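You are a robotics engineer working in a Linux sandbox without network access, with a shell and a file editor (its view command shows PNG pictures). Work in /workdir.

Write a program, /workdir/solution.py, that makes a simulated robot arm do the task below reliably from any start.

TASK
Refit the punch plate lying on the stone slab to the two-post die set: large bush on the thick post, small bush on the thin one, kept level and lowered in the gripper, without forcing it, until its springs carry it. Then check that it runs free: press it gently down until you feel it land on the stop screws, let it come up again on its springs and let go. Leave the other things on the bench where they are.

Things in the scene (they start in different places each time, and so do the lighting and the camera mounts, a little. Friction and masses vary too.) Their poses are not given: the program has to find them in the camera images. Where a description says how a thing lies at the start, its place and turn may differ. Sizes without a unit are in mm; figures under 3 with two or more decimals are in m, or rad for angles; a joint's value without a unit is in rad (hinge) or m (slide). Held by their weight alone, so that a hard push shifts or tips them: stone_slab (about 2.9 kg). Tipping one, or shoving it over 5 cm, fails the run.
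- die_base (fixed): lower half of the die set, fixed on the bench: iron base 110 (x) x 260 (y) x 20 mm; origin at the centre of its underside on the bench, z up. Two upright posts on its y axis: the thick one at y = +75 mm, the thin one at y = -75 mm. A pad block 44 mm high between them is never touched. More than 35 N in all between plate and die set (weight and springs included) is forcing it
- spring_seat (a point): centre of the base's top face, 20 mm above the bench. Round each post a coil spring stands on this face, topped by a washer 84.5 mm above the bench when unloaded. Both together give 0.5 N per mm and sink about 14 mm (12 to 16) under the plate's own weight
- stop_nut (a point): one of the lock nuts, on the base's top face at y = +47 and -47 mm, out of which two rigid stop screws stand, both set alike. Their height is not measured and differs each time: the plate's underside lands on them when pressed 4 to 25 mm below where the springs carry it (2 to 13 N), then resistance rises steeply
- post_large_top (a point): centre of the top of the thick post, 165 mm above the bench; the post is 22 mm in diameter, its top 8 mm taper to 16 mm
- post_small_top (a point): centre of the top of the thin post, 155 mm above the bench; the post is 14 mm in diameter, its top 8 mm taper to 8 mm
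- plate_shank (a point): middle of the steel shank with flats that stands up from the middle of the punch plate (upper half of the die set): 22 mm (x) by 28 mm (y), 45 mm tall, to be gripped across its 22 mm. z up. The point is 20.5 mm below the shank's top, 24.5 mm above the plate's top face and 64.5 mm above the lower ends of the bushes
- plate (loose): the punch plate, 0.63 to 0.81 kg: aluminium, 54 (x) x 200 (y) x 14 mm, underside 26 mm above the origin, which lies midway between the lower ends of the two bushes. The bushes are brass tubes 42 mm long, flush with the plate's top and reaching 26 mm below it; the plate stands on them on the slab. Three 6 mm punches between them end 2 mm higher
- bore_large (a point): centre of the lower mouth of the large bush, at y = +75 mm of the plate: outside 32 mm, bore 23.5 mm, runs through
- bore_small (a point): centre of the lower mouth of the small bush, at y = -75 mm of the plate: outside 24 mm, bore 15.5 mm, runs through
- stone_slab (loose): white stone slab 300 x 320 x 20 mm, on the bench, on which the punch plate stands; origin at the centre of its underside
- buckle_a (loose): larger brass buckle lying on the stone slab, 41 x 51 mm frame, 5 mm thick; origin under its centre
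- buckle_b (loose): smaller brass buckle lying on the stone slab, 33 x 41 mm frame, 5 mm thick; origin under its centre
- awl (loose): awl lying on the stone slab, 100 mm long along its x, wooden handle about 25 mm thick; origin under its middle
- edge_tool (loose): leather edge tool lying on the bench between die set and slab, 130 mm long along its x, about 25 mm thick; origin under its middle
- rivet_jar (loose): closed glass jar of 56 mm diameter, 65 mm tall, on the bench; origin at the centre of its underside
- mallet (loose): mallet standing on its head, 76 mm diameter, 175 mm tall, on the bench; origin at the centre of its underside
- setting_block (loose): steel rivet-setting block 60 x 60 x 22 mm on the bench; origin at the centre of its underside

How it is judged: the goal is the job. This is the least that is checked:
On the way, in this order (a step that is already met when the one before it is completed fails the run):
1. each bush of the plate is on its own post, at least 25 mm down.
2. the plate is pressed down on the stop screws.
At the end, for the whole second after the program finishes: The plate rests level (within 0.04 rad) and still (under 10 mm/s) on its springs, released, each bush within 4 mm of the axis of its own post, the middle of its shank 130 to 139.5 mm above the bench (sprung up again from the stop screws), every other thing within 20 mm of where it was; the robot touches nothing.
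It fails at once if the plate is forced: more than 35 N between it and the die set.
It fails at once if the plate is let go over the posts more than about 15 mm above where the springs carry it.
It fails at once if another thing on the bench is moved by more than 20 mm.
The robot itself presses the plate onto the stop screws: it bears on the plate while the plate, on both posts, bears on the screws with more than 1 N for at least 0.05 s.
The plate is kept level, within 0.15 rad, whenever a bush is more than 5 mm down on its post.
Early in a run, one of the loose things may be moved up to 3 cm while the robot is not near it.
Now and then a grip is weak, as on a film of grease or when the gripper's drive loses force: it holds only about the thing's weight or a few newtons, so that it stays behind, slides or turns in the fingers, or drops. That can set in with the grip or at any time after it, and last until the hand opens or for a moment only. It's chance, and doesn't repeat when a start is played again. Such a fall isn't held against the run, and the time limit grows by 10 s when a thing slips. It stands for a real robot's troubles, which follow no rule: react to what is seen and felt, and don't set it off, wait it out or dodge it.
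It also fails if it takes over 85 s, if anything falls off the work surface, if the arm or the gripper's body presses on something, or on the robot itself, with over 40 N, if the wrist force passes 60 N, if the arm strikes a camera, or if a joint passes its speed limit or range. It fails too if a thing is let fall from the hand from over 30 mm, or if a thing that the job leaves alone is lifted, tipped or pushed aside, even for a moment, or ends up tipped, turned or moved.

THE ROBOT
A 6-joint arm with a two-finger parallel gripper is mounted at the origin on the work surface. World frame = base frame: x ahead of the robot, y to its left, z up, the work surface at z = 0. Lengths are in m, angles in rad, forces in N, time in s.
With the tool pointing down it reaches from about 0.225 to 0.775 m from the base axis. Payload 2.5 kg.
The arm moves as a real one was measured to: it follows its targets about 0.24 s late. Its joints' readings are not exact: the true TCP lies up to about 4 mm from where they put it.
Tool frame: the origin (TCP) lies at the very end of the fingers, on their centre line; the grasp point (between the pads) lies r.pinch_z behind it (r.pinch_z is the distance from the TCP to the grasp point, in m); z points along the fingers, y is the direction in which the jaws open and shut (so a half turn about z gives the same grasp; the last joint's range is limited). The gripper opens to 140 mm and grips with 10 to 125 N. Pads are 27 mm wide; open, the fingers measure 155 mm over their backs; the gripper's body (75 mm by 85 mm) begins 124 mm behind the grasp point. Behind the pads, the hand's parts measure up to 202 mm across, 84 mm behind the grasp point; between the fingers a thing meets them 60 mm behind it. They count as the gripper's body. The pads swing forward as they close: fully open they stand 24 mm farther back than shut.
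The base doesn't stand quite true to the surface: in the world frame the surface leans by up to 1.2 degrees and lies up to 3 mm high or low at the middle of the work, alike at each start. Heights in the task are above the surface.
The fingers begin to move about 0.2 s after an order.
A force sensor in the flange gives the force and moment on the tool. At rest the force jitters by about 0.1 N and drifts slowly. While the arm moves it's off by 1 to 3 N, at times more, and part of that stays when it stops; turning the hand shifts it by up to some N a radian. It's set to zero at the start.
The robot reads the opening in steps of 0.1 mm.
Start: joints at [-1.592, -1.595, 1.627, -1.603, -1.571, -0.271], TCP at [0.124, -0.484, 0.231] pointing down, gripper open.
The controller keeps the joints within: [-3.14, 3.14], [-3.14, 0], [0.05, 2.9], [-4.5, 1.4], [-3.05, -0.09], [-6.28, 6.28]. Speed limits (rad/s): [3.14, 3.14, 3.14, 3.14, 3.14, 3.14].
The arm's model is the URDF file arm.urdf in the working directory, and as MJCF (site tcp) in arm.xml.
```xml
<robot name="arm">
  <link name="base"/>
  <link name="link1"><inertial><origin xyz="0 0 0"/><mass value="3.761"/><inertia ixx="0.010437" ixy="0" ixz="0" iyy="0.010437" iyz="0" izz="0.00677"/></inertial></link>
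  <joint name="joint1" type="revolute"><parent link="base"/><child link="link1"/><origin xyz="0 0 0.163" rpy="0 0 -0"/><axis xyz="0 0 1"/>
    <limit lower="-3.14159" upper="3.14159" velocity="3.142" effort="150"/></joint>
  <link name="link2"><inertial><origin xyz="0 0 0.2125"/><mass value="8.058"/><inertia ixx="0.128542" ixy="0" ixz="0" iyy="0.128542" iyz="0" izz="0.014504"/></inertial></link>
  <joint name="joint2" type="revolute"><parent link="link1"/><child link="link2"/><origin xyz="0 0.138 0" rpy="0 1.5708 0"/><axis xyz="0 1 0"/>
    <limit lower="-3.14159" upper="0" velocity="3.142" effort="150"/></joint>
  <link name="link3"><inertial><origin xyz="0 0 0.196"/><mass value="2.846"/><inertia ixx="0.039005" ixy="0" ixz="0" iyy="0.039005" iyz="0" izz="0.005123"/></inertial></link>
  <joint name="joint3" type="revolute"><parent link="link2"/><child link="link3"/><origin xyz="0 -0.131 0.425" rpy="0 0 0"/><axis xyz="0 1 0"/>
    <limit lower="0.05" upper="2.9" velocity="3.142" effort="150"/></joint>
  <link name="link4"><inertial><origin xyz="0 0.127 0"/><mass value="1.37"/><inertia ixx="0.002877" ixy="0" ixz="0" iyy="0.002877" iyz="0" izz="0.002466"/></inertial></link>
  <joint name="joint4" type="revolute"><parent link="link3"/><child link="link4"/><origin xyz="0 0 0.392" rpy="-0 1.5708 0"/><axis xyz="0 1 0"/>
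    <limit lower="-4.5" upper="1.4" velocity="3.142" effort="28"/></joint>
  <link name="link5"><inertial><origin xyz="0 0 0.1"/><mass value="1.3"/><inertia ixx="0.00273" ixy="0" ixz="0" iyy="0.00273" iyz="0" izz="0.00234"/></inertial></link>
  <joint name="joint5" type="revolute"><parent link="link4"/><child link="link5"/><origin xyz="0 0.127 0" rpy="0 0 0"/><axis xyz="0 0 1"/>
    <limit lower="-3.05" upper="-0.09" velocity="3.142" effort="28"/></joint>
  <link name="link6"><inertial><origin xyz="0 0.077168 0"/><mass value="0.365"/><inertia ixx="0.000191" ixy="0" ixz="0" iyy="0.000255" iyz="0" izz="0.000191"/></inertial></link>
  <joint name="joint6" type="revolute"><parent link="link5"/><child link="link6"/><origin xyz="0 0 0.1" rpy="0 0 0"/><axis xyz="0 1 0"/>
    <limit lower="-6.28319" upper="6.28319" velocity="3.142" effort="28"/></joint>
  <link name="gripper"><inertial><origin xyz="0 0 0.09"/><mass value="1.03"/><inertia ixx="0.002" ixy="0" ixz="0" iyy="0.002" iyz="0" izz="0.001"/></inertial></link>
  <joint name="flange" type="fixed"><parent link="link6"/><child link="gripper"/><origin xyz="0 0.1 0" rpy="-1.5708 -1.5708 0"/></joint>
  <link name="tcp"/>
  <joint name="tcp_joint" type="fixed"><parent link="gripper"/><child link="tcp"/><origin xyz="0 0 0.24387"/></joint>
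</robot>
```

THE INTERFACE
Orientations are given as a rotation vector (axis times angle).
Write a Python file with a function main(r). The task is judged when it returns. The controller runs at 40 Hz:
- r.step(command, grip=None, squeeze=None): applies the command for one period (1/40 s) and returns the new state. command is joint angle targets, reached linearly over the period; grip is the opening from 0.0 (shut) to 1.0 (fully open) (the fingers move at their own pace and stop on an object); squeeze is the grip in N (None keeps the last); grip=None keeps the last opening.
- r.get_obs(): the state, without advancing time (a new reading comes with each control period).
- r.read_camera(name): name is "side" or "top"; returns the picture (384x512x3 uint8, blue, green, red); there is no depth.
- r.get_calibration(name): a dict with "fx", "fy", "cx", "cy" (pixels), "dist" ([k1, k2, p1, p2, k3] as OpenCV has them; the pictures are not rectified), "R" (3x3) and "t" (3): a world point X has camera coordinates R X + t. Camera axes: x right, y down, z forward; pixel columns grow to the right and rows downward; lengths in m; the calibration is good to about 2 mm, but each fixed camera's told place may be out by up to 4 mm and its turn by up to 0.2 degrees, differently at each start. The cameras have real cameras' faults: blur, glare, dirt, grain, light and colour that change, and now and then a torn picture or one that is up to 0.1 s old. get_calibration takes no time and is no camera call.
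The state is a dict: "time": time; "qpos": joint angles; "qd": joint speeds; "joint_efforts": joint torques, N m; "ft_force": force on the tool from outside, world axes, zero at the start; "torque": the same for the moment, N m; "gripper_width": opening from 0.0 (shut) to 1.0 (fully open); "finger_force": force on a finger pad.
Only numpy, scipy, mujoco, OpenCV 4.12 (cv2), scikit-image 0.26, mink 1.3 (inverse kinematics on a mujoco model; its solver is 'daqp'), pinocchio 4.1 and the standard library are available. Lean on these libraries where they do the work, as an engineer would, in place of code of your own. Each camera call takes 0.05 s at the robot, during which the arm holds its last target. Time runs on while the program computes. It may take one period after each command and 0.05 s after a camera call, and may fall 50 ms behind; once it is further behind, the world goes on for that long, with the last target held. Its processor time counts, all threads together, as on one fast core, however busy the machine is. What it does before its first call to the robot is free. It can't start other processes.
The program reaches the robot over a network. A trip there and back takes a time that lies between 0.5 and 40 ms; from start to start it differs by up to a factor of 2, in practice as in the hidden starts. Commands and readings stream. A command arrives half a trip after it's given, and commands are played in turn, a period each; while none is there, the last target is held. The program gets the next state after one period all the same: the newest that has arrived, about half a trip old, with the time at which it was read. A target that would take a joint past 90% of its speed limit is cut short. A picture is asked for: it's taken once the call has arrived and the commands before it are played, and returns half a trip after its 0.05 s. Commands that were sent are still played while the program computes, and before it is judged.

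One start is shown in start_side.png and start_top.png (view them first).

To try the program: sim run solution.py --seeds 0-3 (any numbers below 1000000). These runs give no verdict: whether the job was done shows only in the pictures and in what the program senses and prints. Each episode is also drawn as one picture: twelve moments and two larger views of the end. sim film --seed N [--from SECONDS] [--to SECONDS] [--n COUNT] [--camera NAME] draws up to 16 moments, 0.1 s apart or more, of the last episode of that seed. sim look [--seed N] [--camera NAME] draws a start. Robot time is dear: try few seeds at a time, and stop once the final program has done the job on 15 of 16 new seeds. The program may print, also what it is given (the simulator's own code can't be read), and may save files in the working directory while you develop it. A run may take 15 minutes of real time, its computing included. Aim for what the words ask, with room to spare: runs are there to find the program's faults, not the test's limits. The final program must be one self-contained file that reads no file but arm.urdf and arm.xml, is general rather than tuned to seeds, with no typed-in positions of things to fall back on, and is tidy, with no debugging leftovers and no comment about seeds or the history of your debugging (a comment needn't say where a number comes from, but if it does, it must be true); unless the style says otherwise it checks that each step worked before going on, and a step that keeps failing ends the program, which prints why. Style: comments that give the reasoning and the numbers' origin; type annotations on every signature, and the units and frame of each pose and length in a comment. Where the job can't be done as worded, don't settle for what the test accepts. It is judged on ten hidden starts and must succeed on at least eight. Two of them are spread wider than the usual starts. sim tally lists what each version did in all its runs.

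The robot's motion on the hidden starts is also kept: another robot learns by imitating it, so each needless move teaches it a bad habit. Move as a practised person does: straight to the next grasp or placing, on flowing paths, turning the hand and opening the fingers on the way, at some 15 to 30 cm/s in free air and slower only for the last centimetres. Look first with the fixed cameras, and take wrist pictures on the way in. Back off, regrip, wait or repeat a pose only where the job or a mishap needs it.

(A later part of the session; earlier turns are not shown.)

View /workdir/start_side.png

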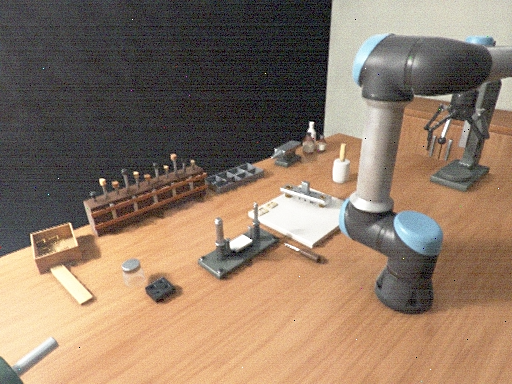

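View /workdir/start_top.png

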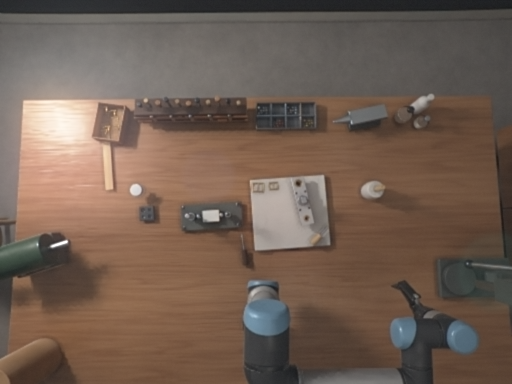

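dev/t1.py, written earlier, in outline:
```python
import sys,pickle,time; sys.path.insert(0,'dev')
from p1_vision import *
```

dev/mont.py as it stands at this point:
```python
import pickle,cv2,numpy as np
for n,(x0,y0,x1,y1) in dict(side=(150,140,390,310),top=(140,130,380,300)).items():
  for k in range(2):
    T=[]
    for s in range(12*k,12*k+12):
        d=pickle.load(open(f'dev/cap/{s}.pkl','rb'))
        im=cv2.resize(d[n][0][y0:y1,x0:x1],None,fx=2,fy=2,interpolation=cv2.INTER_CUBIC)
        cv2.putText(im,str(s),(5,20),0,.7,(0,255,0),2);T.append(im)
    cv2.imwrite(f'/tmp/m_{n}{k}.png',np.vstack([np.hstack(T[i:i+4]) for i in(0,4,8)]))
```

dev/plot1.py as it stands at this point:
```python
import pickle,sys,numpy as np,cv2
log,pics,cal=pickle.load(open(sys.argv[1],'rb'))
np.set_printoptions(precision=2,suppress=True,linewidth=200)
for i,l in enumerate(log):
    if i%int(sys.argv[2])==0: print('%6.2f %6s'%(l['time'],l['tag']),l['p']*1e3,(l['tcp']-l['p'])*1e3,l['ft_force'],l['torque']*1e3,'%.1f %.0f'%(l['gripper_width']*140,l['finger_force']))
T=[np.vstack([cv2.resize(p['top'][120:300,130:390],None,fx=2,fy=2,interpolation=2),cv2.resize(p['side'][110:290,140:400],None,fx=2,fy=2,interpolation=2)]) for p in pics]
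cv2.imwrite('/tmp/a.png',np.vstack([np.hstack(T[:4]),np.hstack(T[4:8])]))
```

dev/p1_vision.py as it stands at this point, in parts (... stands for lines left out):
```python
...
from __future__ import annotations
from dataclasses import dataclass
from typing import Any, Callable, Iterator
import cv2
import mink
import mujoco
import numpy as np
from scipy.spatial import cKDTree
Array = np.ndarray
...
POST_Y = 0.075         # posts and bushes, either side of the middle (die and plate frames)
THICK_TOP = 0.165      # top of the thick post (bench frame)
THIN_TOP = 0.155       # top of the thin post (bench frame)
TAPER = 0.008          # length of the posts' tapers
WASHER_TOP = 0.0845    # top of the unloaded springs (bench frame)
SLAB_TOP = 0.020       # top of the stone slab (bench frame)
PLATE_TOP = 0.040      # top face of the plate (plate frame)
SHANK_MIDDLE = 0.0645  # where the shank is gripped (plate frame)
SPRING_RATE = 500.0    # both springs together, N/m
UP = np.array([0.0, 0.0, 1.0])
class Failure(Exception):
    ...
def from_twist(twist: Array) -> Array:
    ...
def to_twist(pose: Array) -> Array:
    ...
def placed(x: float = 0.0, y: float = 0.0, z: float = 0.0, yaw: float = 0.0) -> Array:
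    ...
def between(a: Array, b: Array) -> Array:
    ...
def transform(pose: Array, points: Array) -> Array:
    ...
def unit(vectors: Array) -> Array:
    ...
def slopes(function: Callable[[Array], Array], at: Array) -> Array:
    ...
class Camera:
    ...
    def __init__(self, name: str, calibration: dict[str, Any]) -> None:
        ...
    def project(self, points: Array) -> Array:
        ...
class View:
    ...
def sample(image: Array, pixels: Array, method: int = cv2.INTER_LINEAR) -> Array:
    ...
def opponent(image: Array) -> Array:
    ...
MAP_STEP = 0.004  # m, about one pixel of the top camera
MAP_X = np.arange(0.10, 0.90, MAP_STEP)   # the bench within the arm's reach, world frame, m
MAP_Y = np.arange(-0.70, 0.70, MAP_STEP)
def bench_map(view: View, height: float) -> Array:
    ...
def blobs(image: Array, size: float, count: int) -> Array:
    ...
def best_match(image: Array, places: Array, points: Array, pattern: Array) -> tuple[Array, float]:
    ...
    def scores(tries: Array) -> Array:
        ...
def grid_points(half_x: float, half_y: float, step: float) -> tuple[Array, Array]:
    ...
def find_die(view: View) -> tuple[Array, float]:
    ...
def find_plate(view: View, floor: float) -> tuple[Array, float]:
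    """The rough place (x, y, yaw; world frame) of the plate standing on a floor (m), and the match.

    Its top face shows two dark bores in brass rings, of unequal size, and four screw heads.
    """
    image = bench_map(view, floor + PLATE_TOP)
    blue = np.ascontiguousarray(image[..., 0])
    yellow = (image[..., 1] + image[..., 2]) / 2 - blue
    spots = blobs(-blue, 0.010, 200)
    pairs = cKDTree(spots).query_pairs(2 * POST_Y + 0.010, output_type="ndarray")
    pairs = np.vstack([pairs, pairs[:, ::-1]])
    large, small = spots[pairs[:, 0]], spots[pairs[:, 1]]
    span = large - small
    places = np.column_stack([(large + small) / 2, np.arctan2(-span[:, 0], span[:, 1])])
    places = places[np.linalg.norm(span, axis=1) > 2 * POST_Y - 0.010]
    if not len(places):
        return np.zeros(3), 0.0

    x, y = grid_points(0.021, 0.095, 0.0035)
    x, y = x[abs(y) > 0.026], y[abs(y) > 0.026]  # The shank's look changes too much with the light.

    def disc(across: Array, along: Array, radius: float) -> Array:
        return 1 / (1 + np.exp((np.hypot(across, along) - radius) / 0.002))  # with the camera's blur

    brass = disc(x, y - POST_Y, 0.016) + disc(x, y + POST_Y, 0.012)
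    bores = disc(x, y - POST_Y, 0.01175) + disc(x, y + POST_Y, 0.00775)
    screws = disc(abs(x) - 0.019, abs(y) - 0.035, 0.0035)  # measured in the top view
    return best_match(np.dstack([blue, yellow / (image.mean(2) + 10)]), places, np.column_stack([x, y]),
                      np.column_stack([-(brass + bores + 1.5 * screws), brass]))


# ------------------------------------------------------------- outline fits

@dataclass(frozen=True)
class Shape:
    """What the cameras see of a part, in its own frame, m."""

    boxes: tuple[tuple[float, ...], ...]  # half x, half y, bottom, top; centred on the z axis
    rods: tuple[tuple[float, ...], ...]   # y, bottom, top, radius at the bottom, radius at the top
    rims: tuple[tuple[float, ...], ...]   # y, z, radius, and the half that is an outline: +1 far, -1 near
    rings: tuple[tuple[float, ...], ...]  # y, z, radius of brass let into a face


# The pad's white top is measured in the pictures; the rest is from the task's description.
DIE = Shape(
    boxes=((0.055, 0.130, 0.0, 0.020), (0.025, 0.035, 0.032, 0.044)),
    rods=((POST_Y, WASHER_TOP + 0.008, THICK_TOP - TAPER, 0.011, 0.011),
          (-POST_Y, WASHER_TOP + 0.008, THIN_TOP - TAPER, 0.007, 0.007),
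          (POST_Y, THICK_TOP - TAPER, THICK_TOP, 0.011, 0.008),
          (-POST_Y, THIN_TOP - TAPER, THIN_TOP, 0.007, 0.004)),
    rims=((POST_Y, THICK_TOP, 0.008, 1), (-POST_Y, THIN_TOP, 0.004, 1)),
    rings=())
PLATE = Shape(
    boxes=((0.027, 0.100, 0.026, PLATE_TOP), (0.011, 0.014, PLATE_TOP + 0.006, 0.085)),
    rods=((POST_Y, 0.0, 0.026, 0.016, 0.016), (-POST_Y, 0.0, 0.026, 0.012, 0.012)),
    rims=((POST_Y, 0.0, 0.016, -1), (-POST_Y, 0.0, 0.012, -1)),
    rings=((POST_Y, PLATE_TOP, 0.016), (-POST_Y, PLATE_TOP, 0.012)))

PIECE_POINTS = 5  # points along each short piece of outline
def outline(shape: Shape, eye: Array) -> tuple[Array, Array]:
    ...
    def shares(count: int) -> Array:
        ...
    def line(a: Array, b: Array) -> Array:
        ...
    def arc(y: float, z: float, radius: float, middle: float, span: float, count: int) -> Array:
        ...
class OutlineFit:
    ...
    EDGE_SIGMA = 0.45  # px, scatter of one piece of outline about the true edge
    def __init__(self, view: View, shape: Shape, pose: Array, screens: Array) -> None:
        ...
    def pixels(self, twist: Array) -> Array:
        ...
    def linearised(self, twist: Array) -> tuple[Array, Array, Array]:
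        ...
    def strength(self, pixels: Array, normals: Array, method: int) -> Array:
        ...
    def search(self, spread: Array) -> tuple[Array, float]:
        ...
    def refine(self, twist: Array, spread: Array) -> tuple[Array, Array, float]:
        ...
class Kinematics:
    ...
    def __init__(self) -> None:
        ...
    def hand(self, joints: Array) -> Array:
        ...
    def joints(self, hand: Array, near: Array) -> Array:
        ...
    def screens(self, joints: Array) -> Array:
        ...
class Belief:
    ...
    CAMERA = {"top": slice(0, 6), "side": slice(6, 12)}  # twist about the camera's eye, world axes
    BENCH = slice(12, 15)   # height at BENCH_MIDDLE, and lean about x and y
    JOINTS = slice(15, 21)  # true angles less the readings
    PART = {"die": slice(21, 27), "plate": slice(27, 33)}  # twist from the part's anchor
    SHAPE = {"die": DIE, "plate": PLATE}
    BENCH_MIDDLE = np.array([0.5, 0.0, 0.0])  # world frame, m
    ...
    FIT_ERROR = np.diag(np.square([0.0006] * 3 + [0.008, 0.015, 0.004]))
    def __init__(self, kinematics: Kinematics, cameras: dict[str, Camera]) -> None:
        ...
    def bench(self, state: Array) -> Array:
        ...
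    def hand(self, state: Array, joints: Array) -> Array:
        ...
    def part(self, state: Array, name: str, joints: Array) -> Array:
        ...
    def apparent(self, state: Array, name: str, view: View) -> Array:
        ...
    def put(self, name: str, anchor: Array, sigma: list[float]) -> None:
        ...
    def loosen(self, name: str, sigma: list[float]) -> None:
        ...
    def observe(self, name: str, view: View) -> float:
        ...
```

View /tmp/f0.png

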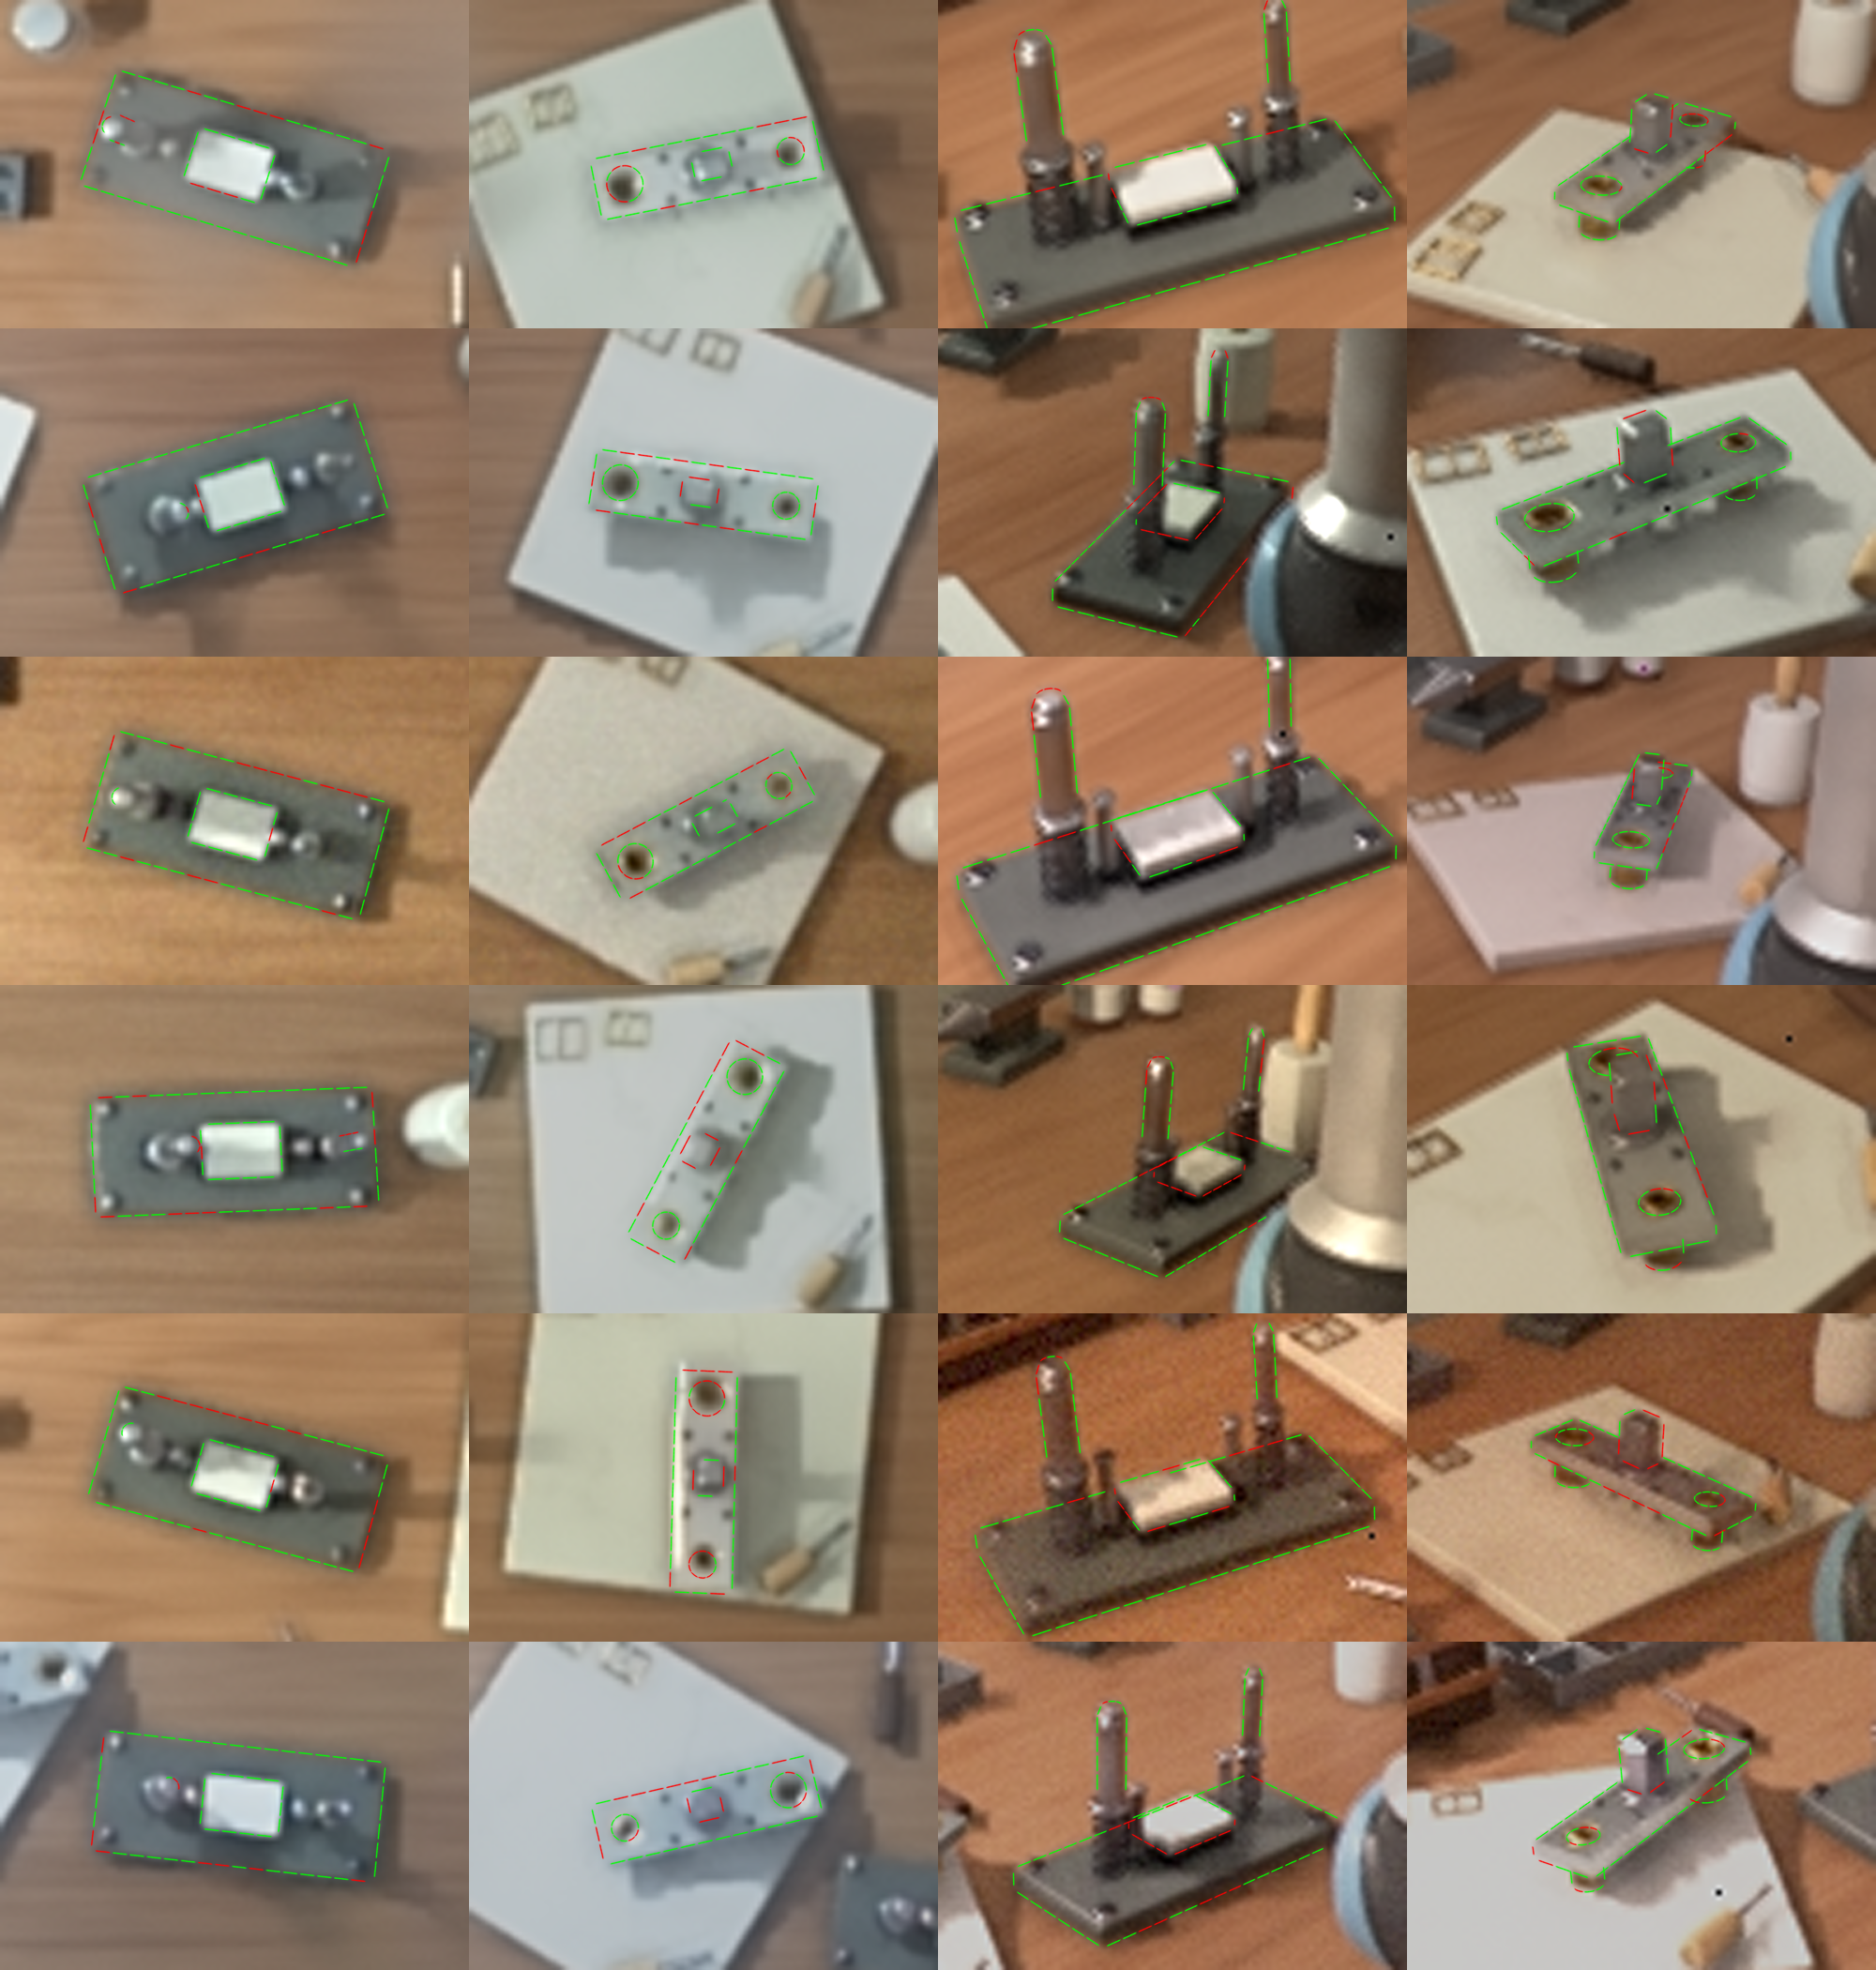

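```bash
cd /workdir; cat > dev/t2.py <<'E'
import sys; sys.path.insert(0,'dev')
from t1 import *
from dataclasses import replace
data=[]
for s in range(24):
    d=pickle.load(open(f'dev/cap/{s}.pkl','rb')); cams={n:Camera(n,d['cal'][n]) for n in d['cal']}
    V={n:View(cams[n],np.median(d[n][:3],0).astype('f4'),q) for n in cams}
    data.append((cams,V,find_die(V['top'])[0],find_plate(V['top'],.02)[0]))
def ev(name,die=DIE,plate=PLATE):
    Belief.SHAPE={'die':die,'plate':plate}; R=[];B=[]
    for cams,V,D,P in data:
        b=Belief(K,cams); b.put('die',placed(D[0],D[1],0,D[2]),[.005,.005,1e-4,1e-4,1e-4,.02]); b.put('plate',placed(P[0],P[1],.02,P[2]),[.005,.005,3e-4,1e-3,1e-3,.02])
        R.append([b.observe(p,V[cn]) for cn in('top','side') for p in('die','plate')]); B.append(b.state[12:15])
    print(name,np.mean(R,0)*100,np.mean(B,0)*1e3,np.std(B,0)*1e3)
ev('base')
B0,B1=DIE.boxes
for z in(.034,.036,.038):ev(f'padz{z}',replace(DIE,boxes=(B0,(.025,.035,z,.044))))
for x,y in((.024,.034),(.024,.035),(.025,.036),(.026,.036),(.023,.035)):ev(f'pad{x,y}',replace(DIE,boxes=(B0,(x,y,.036,.044))))
for e in(-.0005,.0005,.001):ev(f'base{e}',replace(DIE,boxes=((.055-e,.13-e,e,.02-e),(.025,.035,.036,.044))))
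P0,P1=PLATE.boxes
for e in(-.0005,.0005,.001):ev(f'plate{e}',plate=replace(PLATE,boxes=((.027-e,.1-e,.026+e,.04-e),P1)))
for e in(.0005,.001,.0015):ev(f'shank{e}',plate=replace(PLATE,boxes=(P0,(.011-e,.014-e,.046,.085-e))))
for e in(-.001,.001):ev(f'ring{e}',plate=replace(PLATE,rings=((.075,.04,.016+e),(-.075,.04,.012+e))))
E
OMP_NUM_THREADS=1 python dev/t2.py
```

View /tmp/f1.png

```text
base [65.5 50.8 62.9 58.8] [-0.8 -1.9 -0.8] [0.6 2.8 2.9]
padz0.034 [66.1 50.8 64.5 58.6] [-0.8 -2.  -0.8] [0.6 2.8 2.9]
padz0.036 [66.4 50.6 65.7 58.7] [-0.8 -2.2 -1. ] [0.6 2.9 2.9]
padz0.038 [66.7 50.6 65.4 58.8] [-0.8 -2.2 -1.1] [0.6 2.8 2.9]
pad(0.024, 0.034) [67.2 51.  65.3 58.7] [-0.7 -2.2 -1.2] [0.6 2.7 3. ]
pad(0.024, 0.035) [66.7 50.7 65.2 58.8] [-0.8 -2.1 -1.1] [0.7 2.8 3. ]
pad(0.025, 0.036) [65.5 50.8 64.8 58.8] [-0.9 -2.3 -1. ] [0.6 2.9 3. ]
pad(0.026, 0.036) [60.7 50.8 64.2 58.8] [-1.  -2.2 -0.8] [0.6 3.  3. ]
pad(0.023, 0.035) [67.  50.8 65.2 58.6] [-0.7 -2.2 -1.2] [0.7 2.8 2.8]
base-0.0005 [67.2 51.  63.5 59. ] [-1.3 -1.9  0.7] [0.7 3.6 3.4]
base0.0005 [65.2 50.7 65.8 58.5] [-0.4 -2.3 -2.5] [0.7 2.6 2.6]
base0.001 [63.1 50.7 65.4 58.4] [ 0.1 -2.6 -4.1] [0.6 2.6 2.3]
plate-0.0005 [65.5 52.  62.9 55.9] [-1.  -1.5  0.2] [0.7 2.7 2.9]
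plate0.0005 [65.5 48.8 63.1 59.2] [-0.7 -1.6 -2.2] [0.6 3.  2.8]
plate0.001 [65.5 47.7 63.1 57.3] [-0.6 -1.4 -3.4] [0.7 3.4 2.9]
shank0.0005 [65.5 51.1 63.1 59.5] [-0.8 -1.9 -0.6] [0.7 2.8 3. ]
shank0.001 [65.5 51.3 63.  59.9] [-0.8 -1.8 -0.7] [0.6 3.  3.2]
shank0.0015 [65.5 51.5 63.  59.6] [-0.8 -1.8 -0.7] [0.7 3.  3.3]
ring-0.001 [65.5 51.3 62.9 58.3] [-0.8 -1.9 -0.9] [0.6 2.9 2.9]
ring0.001 [65.5 49.4 63.  58. ] [-0.9 -2.  -0.8] [0.7 2.8 2.8]
```

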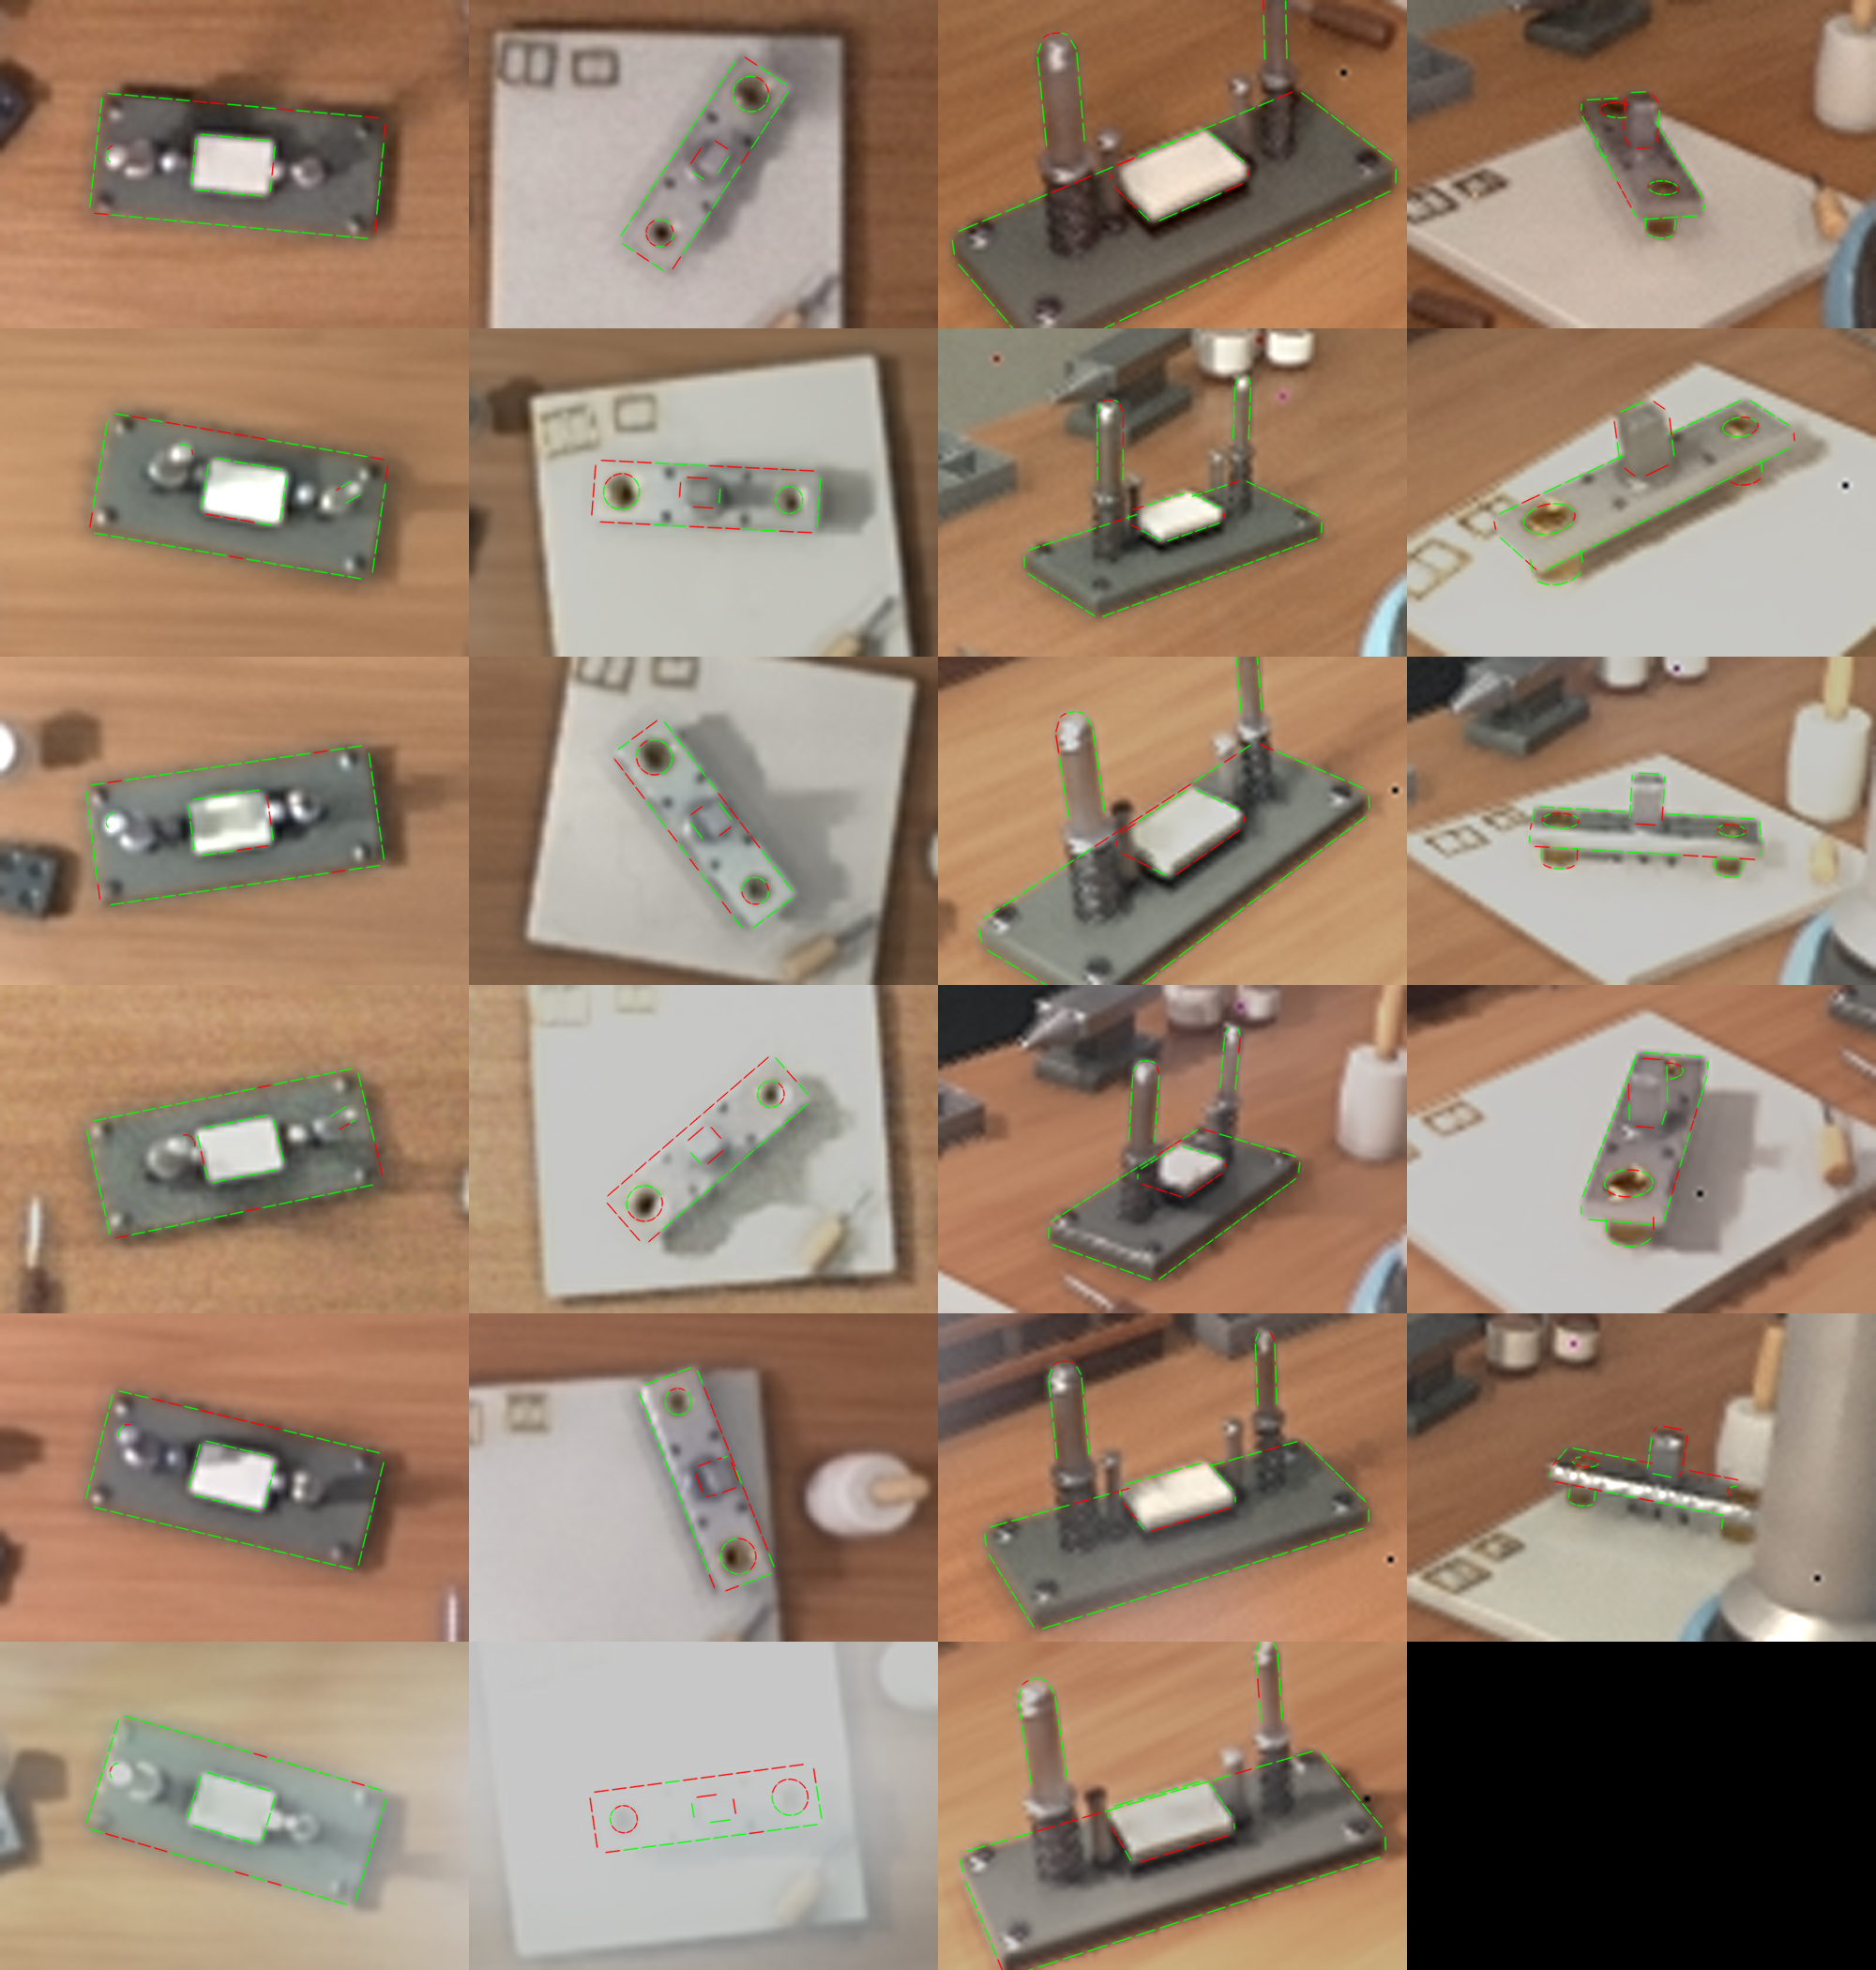

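```bash
cd /workdir; sed -i 's/(0.025, 0.035, 0.032, 0.044)/(0.0245, 0.0345, 0.036, 0.044)/; s/(0.011, 0.014, PLATE_TOP + 0.006, 0.085)/(0.010, 0.013, PLATE_TOP + 0.006, 0.084)/' dev/p1_vision.py
cat > dev/t3.py <<'E'
import sys; sys.path.insert(0,'dev')
from t1 import *
np.set_printoptions(precision=2)
W=[]
for s in range(24):
    d=pickle.load(open(f'dev/cap/{s}.pkl','rb')); cams={n:Camera(n,d['cal'][n]) for n in d['cal']}
    o=''
    for n in cams:
        G=[cv2.GaussianBlur(i.astype('f4').mean(2),(0,0),1.2) for i in d[n]]; m=np.median([g/g.mean() for g in G],0)
        e=[np.abs(g/g.mean()-m).mean(1).max()*100 for g in G]; o+=f' {n} {np.array([g.mean() for g in G]).round()} {np.round(e,1)}'
        W+=[(x,s,n,i) for i,x in enumerate(e)]
    print(s,o)
    if s==11:
        for im in d['top']+[np.mean(d['top'],0)]: print(find_plate(View(cams['top'],im.astype('f4'),q),.02))
        a=np.hstack([cv2.resize(i[180:260,300:400],None,fx=5,fy=5) for i in d['top']])
W.sort(reverse=True); print(W[:4])
b=np.hstack([pickle.load(open(f'dev/cap/{s}.pkl','rb'))[n][i][:,:500] for _,s,n,i in W[:4]])
cv2.imwrite('/tmp/a.png',np.vstack([a,b]))
E
python dev/t3.py
```

View /tmp/a.png

```text
0  side [119. 119. 119. 119.] [0.1 0.1 0.1 0.1] top [114. 112. 114. 113.] [0.1 0.2 0.1 0.1]
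1  side [ 96.  90.  86. 100.] [3.5 2.9 6.7 7.7] top [110. 113. 113. 113.] [0.5 0.1 0.1 0.1]
2  side [122. 134. 122. 122.] [0.2 0.8 0.1 0.3] top [98. 93. 91. 94.] [4.6 2.2 4.  2. ]
3  side [104. 104.  81. 123.] [0.3 0.3 2.7 3.3] top [108. 112. 109. 112.] [0.9 0.5 0.6 0.7]
4  side [101.  98.  98.  75.] [3.5 2.1 2.5 4.3] top [101. 103. 102. 100.] [7.2 3.6 3.6 7. ]
5  side [128. 172. 155. 198.] [7.8 2.1 2.1 9. ] top [125. 128. 132. 128.] [0.4 0.1 0.6 0.1]
6  side [95. 82. 86. 59.] [ 9.4  4.4  4.6 14.5] top [100. 100.  98. 100.] [6.5 3.6 3.8 2.5]
7  side [144. 117. 146. 144.] [0.9 6.3 1.  3.5] top [111. 111. 108. 106.] [1.  0.5 0.8 0.9]
8  side [131.  99. 131. 131.] [ 0.6 10.7  0.6  1. ] top [82. 81. 81. 81.] [11.3  4.9  5.2 11. ]
9  side [128. 105. 128. 129.] [0.8 5.5 0.4 1.2] top [154. 162. 162. 166.] [2.9 2.3 2.2 2.1]
10  side [97. 97. 99. 95.] [ 2.8  6.5  4.3 10. ] top [123. 119. 120. 120.] [0.5 0.4 0.4 0.4]
11  side [147. 148. 147. 179.] [ 5.7 13.5  9.8 24.8] top [166. 166. 166. 167.] [20.8  8.3 12.9  5.2]
(array([ 0.36, -0.32,  0.13]), 0.6550806643362233)
(array([ 0.36, -0.32, -3.01]), 0.621839090476929)
(array([ 0.36, -0.32, -3.02]), 0.6773628355758979)
(array([ 0.36, -0.32, -3.01]), 0.6717220344719654)
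(array([ 0.36, -0.32, -3.01]), 0.6635140543384543)
12  side [79. 78. 80. 81.] [ 5.  10.1  5.  19.3] top [116. 124. 121. 129.] [1.4 0.7 0.5 1.3]
13  side [100. 100. 100. 119.] [0.2 0.2 0.2 2.8] top [93. 94. 94. 88.] [1.2 1.8 2.  1.9]
14  side [112. 113. 105. 112.] [1.2 1.6 6.5 1.7] top [102. 110. 110. 106.] [21.1 10.9 10.7 19. ]
15  side [116. 116. 115. 116.] [0.8 2.1 1.2 3.2] top [105. 106. 110. 106.] [0.3 0.4 0.5 0.3]
16  side [142. 131. 130. 131.] [4.3 2.3 2.  1.8] top [109. 113. 115. 113.] [1.6 1.1 1.4 1.8]
17  side [82. 82. 82. 81.] [1.8 2.5 2.2 3.5] top [117. 119. 117. 121.] [5.7 2.7 2.7 5.5]
18  side [166. 159. 166. 166.] [0.4 1.4 0.4 0.4] top [154. 153. 154. 154.] [0.2 0.5 0.2 0.2]
19  side [119. 119. 128. 119.] [0.1 0.1 1.4 0.1] top [92. 95. 97. 95.] [0.3 0.1 0.2 0.1]
20  side [108. 101.  85. 101.] [0.5 0.1 1.  0.1] top [111. 111. 116. 112.] [31.6 12.6 20.   8.4]
21  side [ 95.  92. 102. 120.] [ 4.1  7.2  3.7 20. ] top [105. 106. 105. 104.] [1.5 0.4 0.9 0.4]
22  side [121. 107. 121. 121.] [0.3 1.2 0.3 1.2] top [106. 107. 108. 114.] [23.4  8.2 14.4  5.7]
23  side [116. 125. 101. 125.] [0.9 1.6 1.2 2.6] top [100. 100. 100. 100.] [0.1 0.1 0.1 0.1]
[(np.float32(31.572834), 20, 'top', 0), (np.float32(24.780306), 11, 'side', 3), (np.float32(23.385334), 22, 'top', 0), (np.float32(21.055218), 14, 'top', 0)]
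```

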